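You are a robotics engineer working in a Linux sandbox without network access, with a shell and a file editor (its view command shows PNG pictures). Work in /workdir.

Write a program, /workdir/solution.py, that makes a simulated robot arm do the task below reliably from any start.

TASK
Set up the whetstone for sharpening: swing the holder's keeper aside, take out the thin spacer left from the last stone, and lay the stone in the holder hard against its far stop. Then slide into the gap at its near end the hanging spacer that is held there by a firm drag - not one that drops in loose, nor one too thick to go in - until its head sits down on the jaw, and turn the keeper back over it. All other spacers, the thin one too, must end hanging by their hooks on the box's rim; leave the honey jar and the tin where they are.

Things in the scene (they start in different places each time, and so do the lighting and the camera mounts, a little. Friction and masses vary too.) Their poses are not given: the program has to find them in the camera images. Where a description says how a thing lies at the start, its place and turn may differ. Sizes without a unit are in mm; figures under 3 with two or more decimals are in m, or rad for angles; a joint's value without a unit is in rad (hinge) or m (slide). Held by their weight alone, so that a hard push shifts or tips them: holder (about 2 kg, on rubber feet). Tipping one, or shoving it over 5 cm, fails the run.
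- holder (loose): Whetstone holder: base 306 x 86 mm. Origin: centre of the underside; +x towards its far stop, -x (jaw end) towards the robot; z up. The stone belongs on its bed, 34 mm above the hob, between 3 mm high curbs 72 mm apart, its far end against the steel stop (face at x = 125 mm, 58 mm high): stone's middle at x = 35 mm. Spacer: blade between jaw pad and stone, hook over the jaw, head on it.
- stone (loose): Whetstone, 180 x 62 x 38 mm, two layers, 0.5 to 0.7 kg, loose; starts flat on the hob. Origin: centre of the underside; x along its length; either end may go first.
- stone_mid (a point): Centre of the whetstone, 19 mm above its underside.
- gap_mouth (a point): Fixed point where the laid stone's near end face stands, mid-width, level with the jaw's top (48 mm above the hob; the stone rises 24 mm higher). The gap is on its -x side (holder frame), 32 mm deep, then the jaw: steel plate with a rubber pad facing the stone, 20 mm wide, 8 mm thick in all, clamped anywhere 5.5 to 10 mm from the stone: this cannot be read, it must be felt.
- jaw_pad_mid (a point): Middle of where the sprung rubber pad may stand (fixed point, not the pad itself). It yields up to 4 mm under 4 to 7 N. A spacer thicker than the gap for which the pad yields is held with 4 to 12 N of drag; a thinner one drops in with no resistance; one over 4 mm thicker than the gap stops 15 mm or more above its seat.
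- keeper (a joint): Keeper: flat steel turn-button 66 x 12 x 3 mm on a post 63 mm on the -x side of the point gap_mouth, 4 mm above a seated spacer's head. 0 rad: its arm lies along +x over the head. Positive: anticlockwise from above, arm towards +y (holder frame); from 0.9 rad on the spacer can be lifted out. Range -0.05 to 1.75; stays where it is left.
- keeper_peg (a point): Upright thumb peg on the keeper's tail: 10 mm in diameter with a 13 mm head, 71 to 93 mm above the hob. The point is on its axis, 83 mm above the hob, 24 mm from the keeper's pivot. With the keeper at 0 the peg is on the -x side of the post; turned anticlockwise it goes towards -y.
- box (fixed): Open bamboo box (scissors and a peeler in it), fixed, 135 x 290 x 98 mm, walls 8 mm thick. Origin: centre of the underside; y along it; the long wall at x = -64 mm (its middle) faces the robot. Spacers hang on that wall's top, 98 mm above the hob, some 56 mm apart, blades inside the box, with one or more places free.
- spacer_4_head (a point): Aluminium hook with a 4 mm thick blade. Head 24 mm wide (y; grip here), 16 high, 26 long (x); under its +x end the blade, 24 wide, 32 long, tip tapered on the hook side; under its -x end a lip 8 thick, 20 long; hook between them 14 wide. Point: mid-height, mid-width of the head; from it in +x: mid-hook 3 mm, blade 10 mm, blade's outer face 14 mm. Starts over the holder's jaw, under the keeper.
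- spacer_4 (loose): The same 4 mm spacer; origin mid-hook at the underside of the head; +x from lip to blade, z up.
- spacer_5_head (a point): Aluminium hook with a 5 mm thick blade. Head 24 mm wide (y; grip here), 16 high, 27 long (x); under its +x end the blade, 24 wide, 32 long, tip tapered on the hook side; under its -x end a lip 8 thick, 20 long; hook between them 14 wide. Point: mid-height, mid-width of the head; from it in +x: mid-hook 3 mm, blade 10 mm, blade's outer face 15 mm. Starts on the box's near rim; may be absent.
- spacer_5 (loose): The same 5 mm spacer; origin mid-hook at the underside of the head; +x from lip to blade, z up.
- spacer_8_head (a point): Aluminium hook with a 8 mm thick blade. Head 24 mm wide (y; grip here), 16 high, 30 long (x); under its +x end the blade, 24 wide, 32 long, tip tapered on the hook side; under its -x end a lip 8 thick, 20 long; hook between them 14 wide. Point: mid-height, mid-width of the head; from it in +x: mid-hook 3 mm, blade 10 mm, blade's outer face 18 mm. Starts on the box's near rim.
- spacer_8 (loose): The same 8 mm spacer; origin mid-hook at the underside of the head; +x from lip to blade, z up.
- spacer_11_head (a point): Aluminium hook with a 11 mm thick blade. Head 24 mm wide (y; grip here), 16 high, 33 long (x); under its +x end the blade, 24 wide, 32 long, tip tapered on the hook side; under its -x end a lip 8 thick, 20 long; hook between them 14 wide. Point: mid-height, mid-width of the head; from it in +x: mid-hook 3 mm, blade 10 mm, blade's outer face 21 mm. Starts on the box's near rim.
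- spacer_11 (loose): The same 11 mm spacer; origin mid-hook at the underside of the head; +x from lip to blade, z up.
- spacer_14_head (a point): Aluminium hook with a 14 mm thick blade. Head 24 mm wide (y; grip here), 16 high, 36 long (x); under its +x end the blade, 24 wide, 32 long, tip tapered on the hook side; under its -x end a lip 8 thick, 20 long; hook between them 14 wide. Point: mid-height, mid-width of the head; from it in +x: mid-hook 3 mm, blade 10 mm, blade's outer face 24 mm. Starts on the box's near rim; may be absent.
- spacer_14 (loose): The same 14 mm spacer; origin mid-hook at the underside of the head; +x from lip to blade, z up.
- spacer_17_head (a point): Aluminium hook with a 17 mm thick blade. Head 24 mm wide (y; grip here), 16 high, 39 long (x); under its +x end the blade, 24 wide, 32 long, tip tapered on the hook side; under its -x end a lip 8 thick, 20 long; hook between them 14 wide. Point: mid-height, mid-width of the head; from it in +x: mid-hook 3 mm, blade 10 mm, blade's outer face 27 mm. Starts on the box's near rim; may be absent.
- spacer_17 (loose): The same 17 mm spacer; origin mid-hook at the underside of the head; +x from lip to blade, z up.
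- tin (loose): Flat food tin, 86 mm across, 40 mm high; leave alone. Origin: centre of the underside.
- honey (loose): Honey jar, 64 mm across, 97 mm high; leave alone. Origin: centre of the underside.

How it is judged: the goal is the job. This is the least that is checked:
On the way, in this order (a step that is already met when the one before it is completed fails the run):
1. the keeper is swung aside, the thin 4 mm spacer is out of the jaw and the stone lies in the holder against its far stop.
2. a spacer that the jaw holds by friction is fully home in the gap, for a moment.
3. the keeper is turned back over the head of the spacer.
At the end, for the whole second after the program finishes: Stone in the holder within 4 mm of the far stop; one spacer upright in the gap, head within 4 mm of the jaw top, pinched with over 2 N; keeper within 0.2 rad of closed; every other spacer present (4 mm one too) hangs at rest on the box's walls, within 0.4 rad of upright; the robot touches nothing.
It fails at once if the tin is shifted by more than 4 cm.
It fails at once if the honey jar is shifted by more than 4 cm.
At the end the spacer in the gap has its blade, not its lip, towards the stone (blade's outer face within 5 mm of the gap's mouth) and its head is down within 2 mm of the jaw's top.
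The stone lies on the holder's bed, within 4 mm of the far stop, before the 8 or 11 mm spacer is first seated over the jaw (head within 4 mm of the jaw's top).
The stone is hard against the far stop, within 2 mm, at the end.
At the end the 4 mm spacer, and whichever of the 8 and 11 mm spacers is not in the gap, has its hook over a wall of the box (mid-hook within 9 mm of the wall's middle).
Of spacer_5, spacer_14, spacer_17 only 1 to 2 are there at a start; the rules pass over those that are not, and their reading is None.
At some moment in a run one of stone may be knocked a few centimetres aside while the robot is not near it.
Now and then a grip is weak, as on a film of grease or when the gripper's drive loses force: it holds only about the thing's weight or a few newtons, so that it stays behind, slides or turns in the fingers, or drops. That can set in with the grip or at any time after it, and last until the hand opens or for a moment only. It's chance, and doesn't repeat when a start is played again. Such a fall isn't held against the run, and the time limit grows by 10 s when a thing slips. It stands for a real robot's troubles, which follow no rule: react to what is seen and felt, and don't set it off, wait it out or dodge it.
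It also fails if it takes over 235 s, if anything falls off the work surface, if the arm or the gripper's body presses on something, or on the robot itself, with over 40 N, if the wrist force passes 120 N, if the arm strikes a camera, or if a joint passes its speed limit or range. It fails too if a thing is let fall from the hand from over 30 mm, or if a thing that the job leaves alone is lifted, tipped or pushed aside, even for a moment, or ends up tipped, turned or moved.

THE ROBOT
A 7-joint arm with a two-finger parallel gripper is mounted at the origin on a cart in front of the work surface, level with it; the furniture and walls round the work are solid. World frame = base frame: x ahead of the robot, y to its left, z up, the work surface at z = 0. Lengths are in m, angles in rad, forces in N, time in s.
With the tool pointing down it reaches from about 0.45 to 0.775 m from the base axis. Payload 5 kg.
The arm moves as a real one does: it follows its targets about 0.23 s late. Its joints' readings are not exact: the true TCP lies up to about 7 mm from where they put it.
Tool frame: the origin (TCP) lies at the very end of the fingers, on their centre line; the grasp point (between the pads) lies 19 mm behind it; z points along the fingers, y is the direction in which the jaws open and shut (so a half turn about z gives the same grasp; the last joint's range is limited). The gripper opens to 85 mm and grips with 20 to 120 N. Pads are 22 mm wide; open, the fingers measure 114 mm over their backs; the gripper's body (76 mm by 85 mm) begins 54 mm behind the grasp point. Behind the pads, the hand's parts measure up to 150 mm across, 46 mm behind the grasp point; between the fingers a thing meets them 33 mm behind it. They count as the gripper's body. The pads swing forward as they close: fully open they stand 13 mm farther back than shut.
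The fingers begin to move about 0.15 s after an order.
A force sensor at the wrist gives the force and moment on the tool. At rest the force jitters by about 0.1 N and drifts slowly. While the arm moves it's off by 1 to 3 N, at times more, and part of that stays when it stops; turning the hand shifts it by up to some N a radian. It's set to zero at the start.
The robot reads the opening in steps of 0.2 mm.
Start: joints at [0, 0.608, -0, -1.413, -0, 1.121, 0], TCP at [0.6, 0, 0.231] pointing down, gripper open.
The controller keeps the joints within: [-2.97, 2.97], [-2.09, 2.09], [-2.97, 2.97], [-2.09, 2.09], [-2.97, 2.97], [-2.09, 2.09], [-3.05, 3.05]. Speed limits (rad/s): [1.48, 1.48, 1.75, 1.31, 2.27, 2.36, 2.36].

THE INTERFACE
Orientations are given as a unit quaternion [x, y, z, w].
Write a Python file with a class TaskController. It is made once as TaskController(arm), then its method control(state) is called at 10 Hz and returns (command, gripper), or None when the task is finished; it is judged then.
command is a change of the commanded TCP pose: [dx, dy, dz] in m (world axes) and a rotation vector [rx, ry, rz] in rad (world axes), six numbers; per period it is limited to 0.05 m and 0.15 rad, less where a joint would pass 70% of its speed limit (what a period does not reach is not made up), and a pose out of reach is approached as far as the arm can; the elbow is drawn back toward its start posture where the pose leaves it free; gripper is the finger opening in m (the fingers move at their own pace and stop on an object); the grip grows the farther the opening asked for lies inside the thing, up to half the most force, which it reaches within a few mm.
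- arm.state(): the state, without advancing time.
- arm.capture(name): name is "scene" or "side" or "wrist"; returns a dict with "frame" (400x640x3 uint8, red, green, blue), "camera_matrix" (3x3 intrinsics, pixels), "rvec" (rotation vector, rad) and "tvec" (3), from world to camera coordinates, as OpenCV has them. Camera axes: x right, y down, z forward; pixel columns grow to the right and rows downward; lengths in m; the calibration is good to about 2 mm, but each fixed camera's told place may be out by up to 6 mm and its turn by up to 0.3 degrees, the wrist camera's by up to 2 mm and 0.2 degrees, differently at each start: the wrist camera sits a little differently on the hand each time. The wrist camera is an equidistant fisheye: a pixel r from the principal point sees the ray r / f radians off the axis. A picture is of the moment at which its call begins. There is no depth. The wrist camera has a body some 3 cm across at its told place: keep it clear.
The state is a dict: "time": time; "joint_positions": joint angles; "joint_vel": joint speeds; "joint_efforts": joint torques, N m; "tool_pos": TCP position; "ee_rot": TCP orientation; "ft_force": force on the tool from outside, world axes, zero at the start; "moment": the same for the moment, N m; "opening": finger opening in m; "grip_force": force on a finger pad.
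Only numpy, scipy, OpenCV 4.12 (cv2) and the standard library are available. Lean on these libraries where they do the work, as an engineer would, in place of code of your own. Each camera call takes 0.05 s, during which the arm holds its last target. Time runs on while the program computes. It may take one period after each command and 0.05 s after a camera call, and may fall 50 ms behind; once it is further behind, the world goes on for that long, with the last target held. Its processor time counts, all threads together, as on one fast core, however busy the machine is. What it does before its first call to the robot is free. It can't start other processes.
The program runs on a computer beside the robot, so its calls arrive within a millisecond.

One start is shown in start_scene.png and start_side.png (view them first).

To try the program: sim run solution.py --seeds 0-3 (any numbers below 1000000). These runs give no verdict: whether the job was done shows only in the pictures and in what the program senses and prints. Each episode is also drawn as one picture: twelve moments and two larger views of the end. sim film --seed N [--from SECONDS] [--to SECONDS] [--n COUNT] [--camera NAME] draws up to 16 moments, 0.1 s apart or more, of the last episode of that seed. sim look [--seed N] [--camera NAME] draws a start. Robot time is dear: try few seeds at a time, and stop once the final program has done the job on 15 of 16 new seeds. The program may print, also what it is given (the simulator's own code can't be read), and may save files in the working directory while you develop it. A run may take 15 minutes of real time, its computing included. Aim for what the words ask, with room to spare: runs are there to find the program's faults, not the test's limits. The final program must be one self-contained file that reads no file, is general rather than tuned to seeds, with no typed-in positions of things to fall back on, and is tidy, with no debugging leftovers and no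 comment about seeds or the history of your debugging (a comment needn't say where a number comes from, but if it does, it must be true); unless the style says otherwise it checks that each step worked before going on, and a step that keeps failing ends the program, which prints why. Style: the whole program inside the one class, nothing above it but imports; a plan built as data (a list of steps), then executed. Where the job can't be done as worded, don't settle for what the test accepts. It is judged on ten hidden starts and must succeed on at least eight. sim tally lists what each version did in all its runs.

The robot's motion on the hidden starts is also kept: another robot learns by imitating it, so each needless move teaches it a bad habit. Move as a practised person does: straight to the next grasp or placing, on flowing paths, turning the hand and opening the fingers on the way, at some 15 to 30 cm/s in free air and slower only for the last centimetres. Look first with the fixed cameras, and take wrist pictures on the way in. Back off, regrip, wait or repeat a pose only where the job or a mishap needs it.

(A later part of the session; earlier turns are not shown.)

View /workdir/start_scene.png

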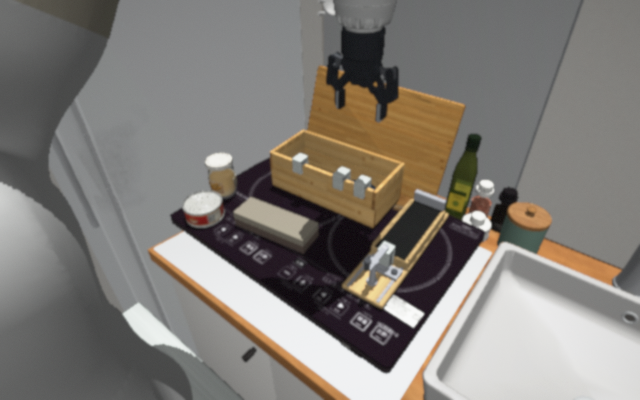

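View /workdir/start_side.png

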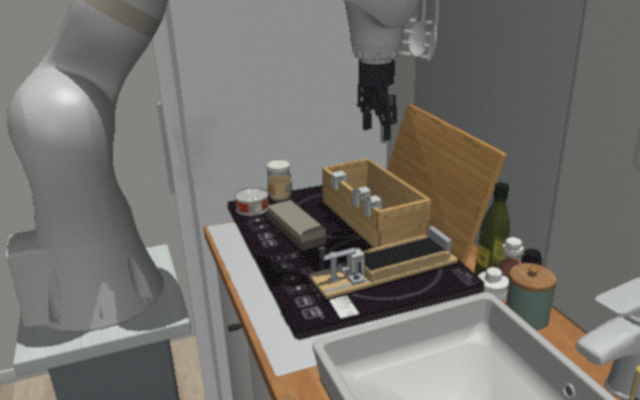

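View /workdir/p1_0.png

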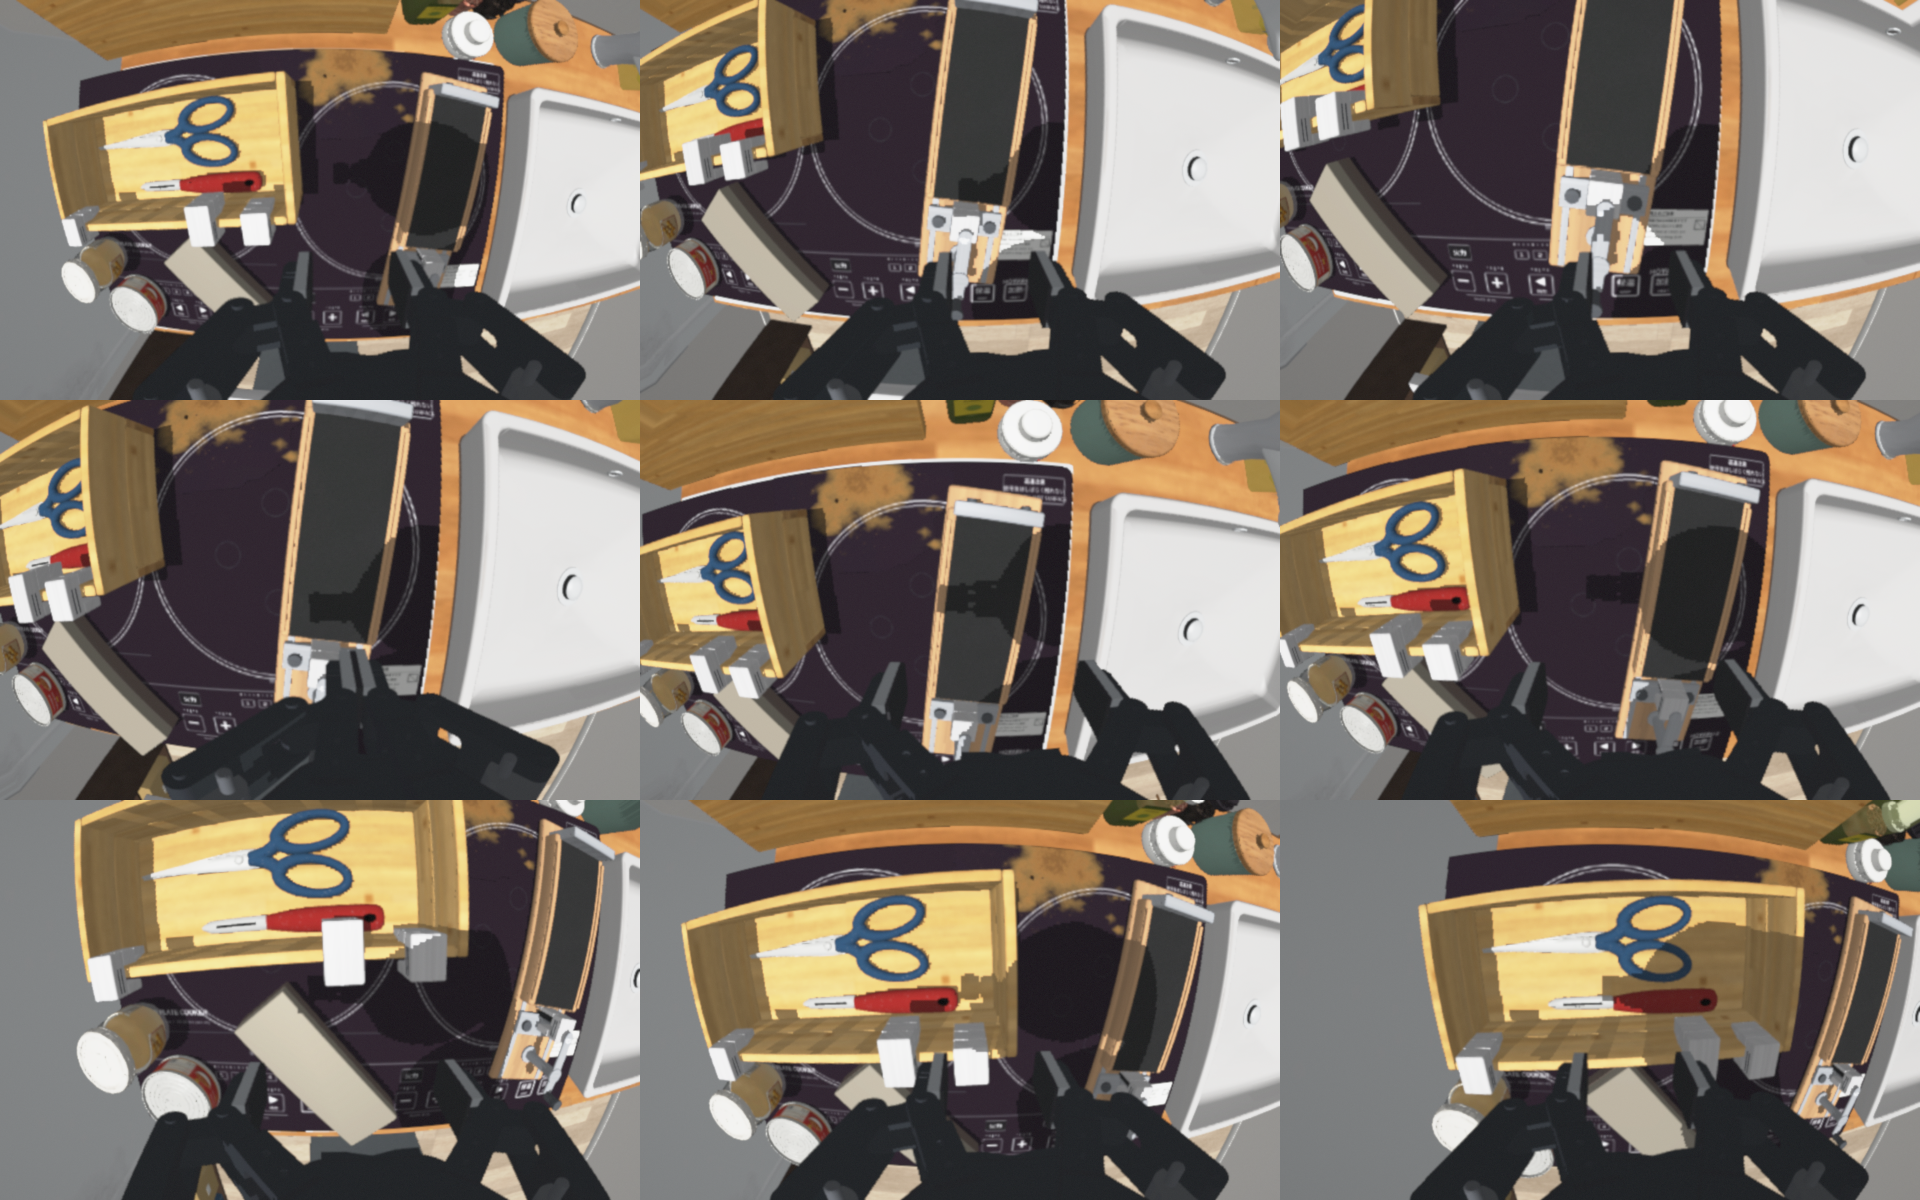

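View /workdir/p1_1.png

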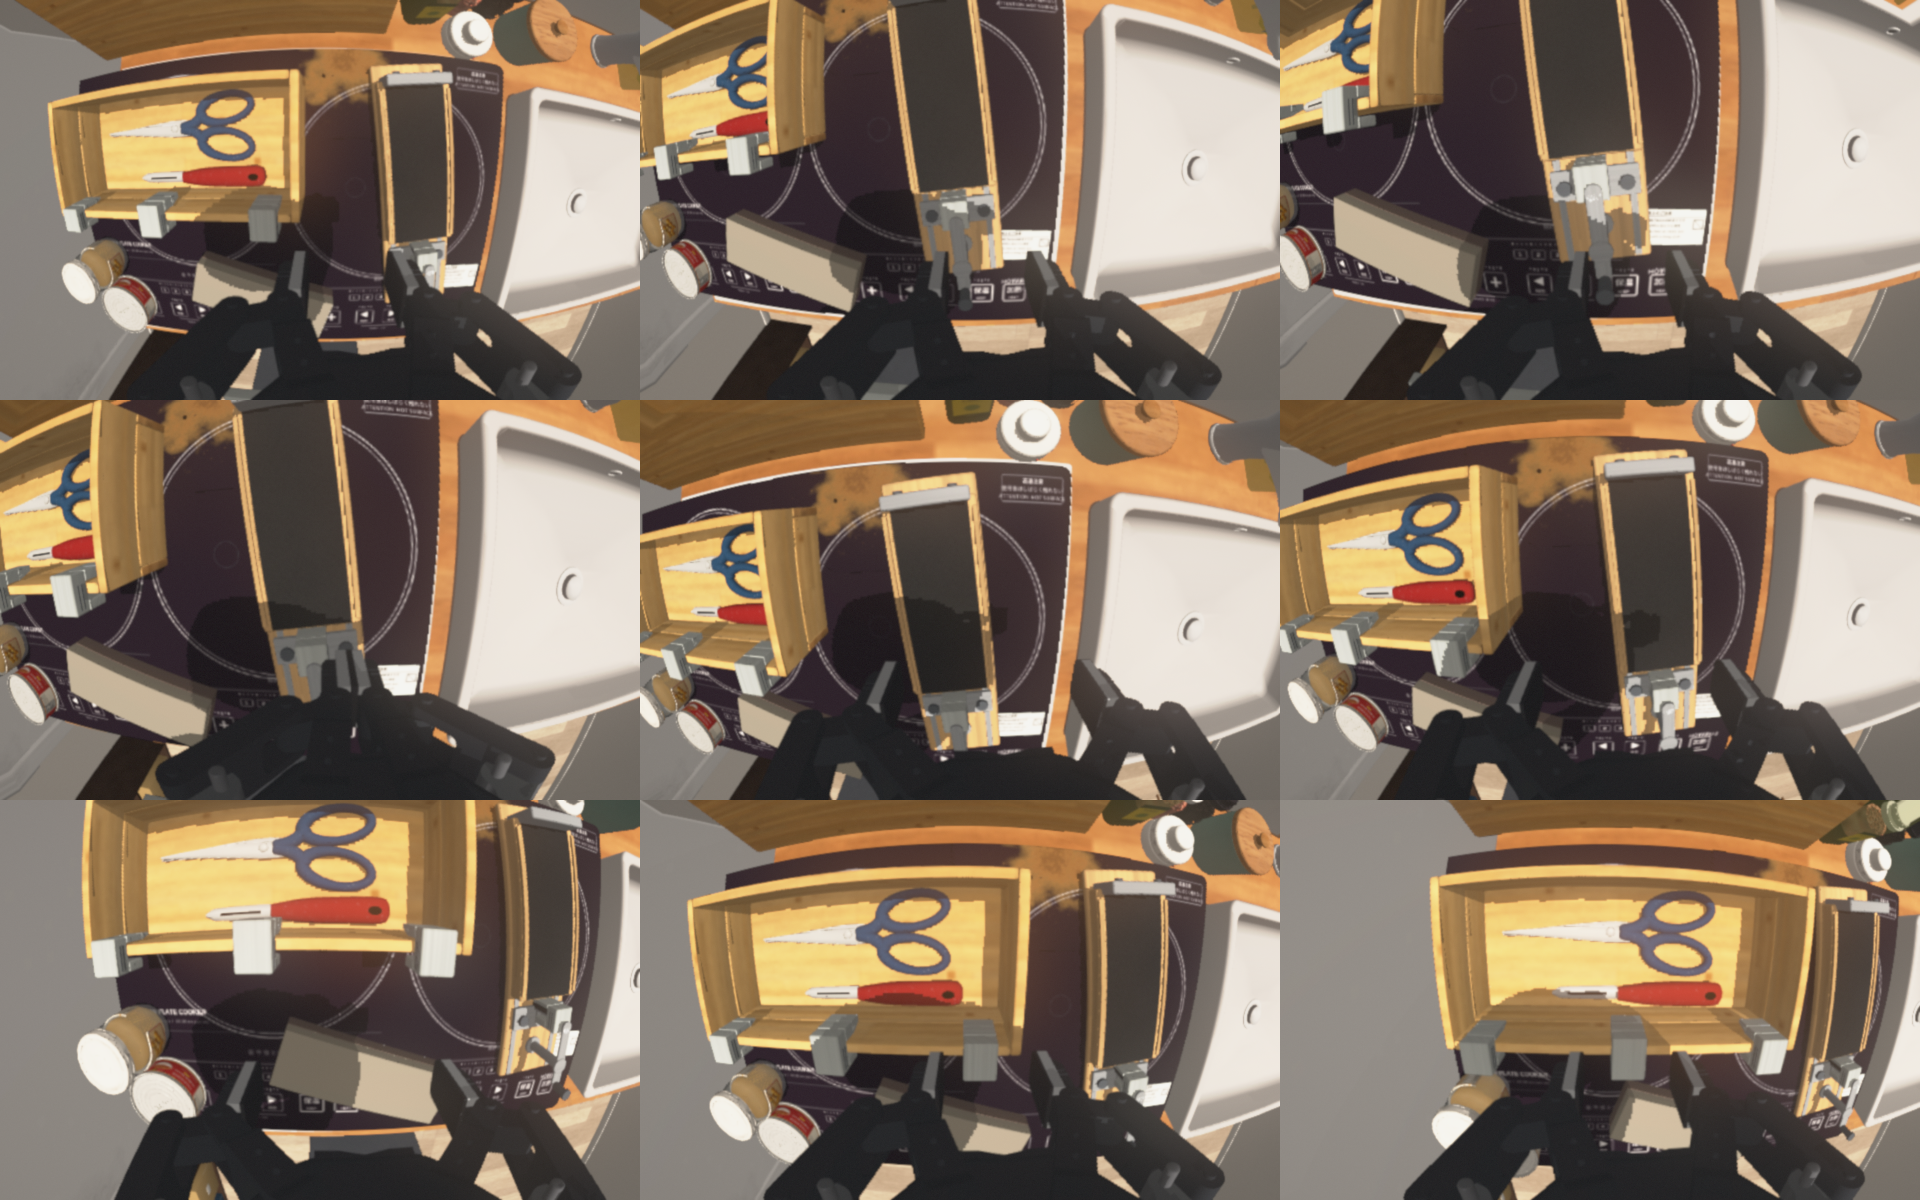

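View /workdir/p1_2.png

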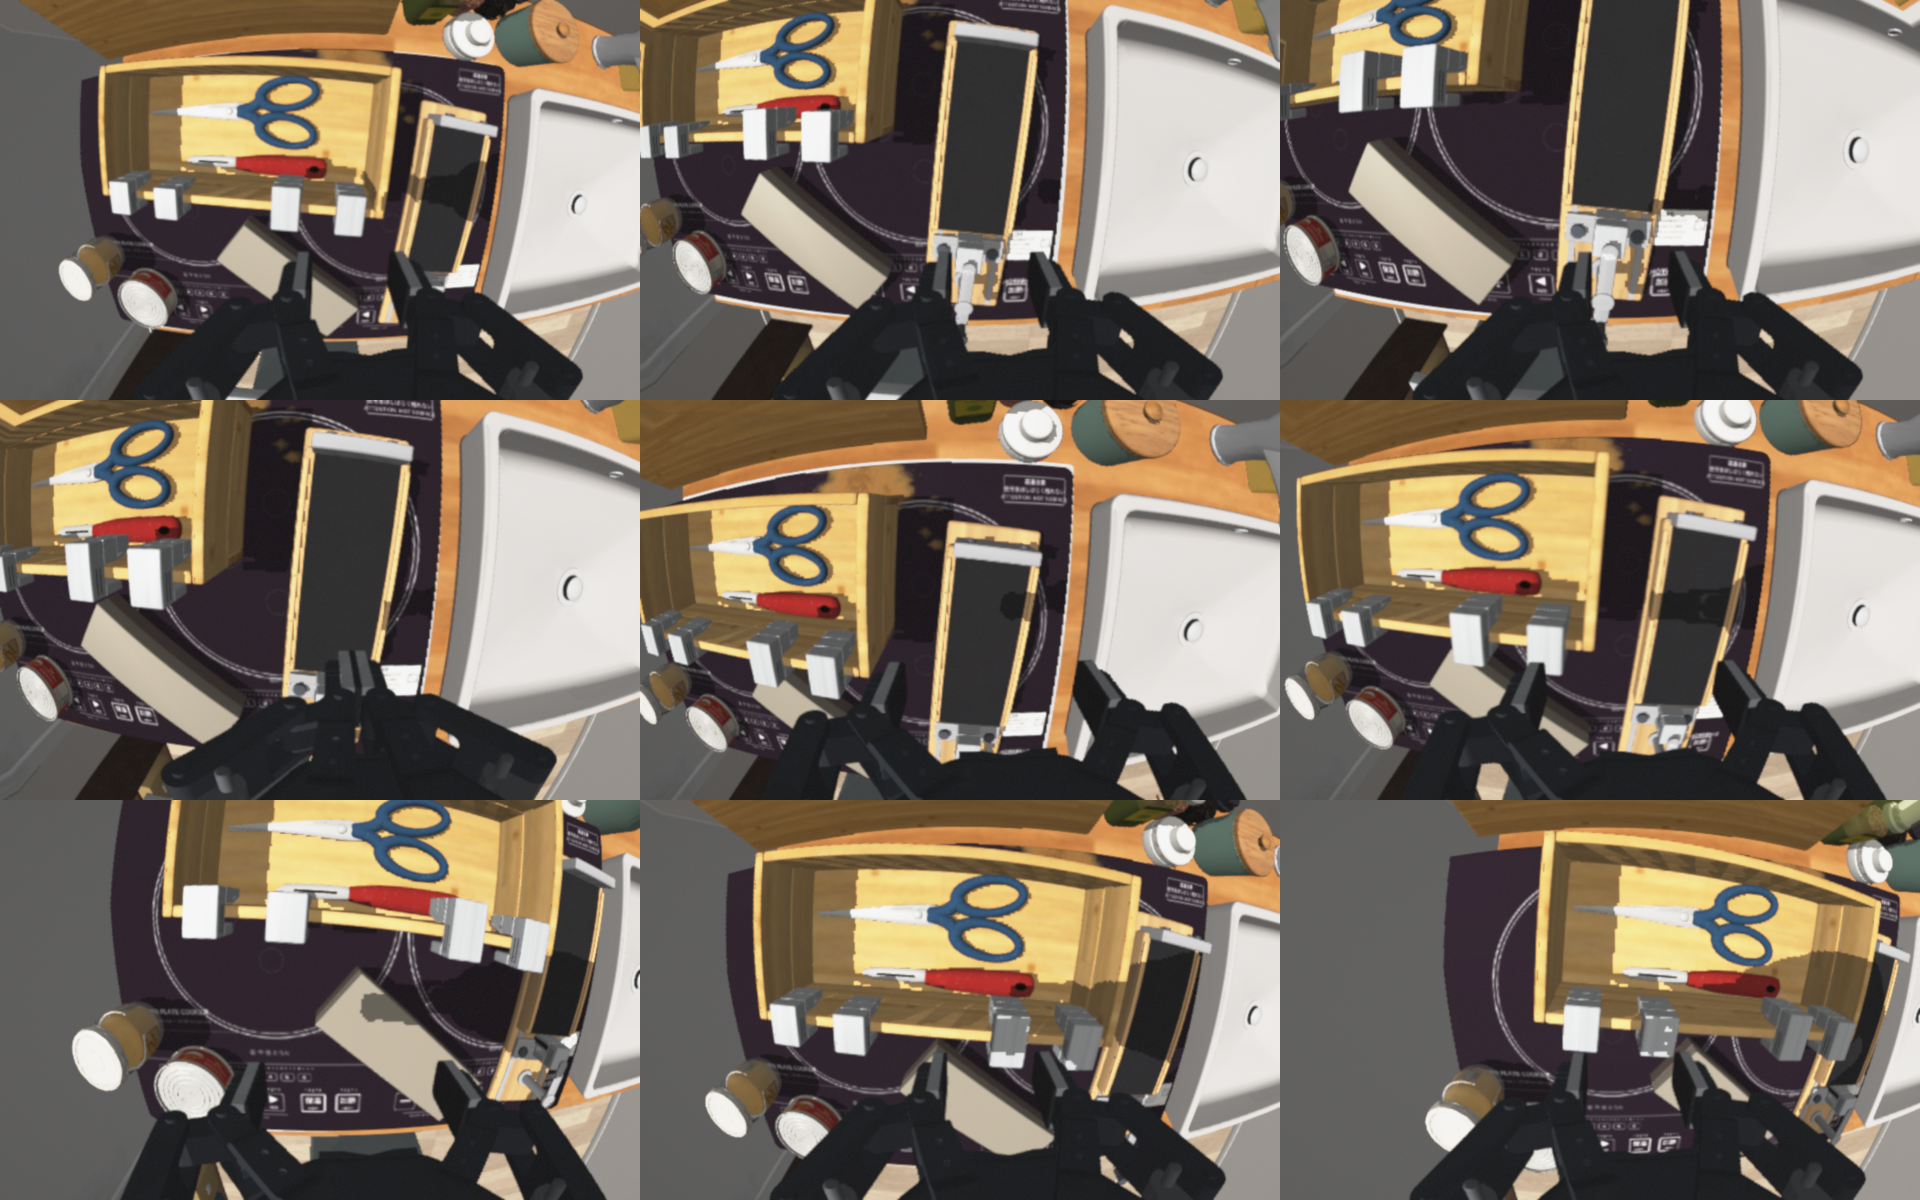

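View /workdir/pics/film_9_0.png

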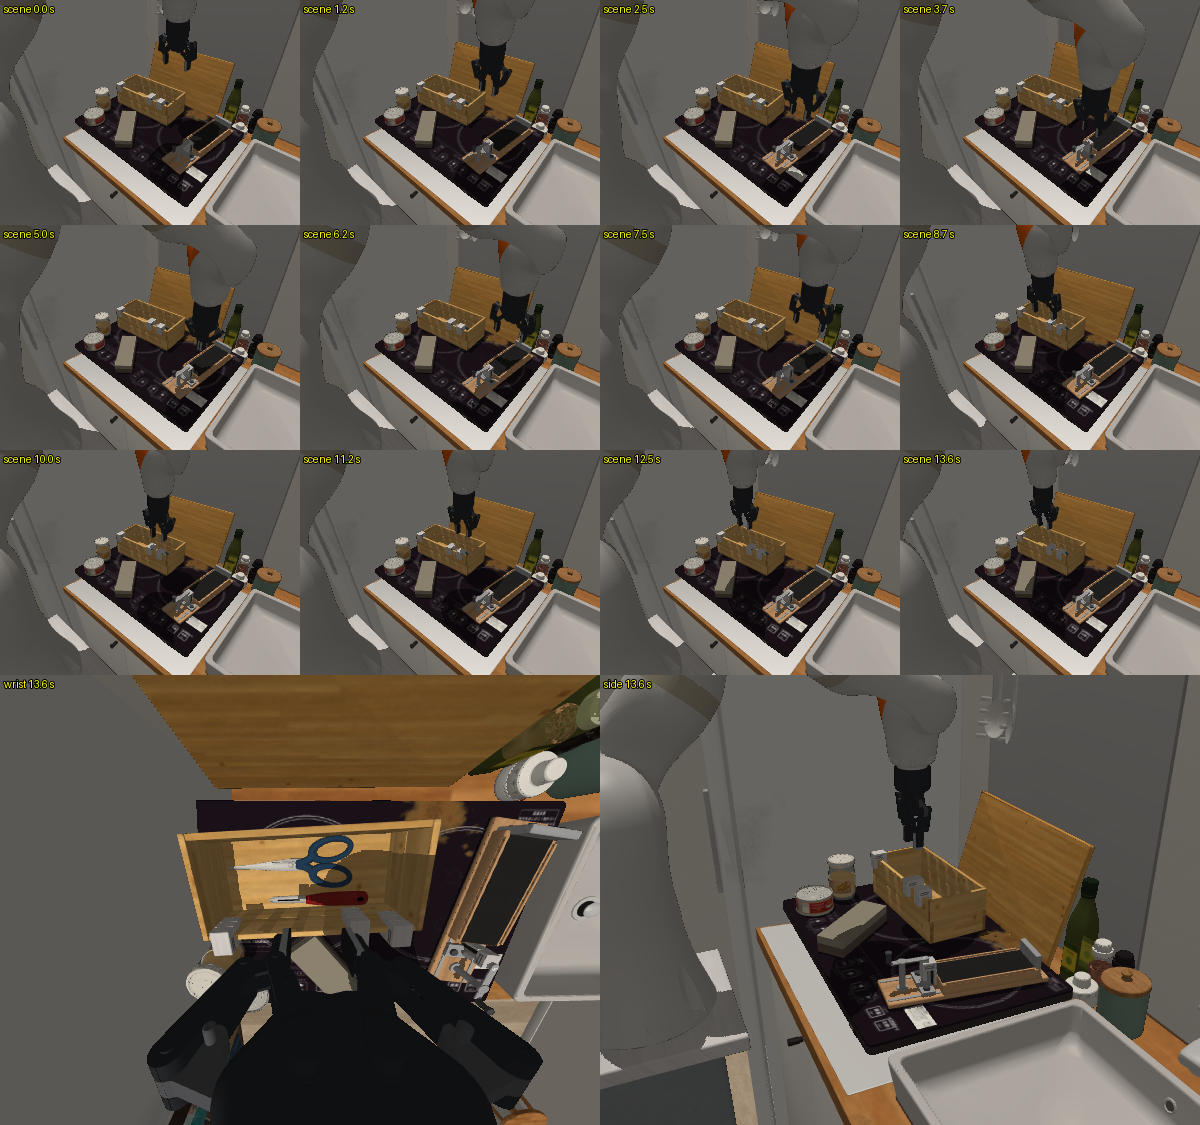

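```bash
cd /workdir; cat > u.py <<'E'
import pickle,glob,cv2,numpy as np
np.set_printoptions(precision=4,suppress=True,linewidth=200)
def proj(s,P):
    R=cv2.Rodrigues(s['rvec'])[0];K=s['camera_matrix'];c=P@R.T+s['tvec']
    if s['name']=='wrist':
        r=np.hypot(c[...,0],c[...,1]);k=np.arctan2(r,c[...,2])/np.maximum(r,1e-9)
    else: k=1/c[...,2]
    return c[...,:2]*k[...,None]*K[0,0]+K[:2,2]
def ortho(s,z,x0,x1,y0,y1,res=.001):
    X,Y=np.meshgrid(np.arange(x1,x0,-res),np.arange(y1,y0,-res),indexing='ij')
    uv=proj(s,np.stack([X,Y,0*X+z],-1)).astype('f4')
    return cv2.remap(s['frame'],uv[...,0],uv[...,1],cv2.INTER_CUBIC)[...,::-1].copy()
P1=[pickle.load(open(f,'rb'))[0] for f in sorted(glob.glob('d/p1_*'))]
E
cat > v2.py <<'E'
from u import *
a=[cv2.resize(S[6]['frame'][130:330,240:400,::-1],None,fx=4,fy=4,interpolation=cv2.INTER_CUBIC) for S in P1]
b=[cv2.resize(S[14]['frame'][160:360,480:640,::-1],None,fx=4,fy=4,interpolation=cv2.INTER_CUBIC) for S in P1]
cv2.imwrite('a.png',np.vstack([np.hstack(a),np.hstack(b)]))
a=[cv2.resize(S[i]['frame'][225:325,200:500,::-1],None,fx=3,fy=3,interpolation=cv2.INTER_CUBIC) for S in P1 for i in (6,8)]
cv2.imwrite('b.png',np.vstack([np.hstack(a[i:i+2]) for i in (0,2,4)]))
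E
python3 v2.py; sim look --seed 1 --camera side; sim film --seed 1 --from 3.6 --to 3.7 --n 1 --camera wrist
```

View /workdir/a.png

View /workdir/b.png

```text
picture: /workdir/pics/look_1.png
picture: /workdir/pics/part_0_1.png
```

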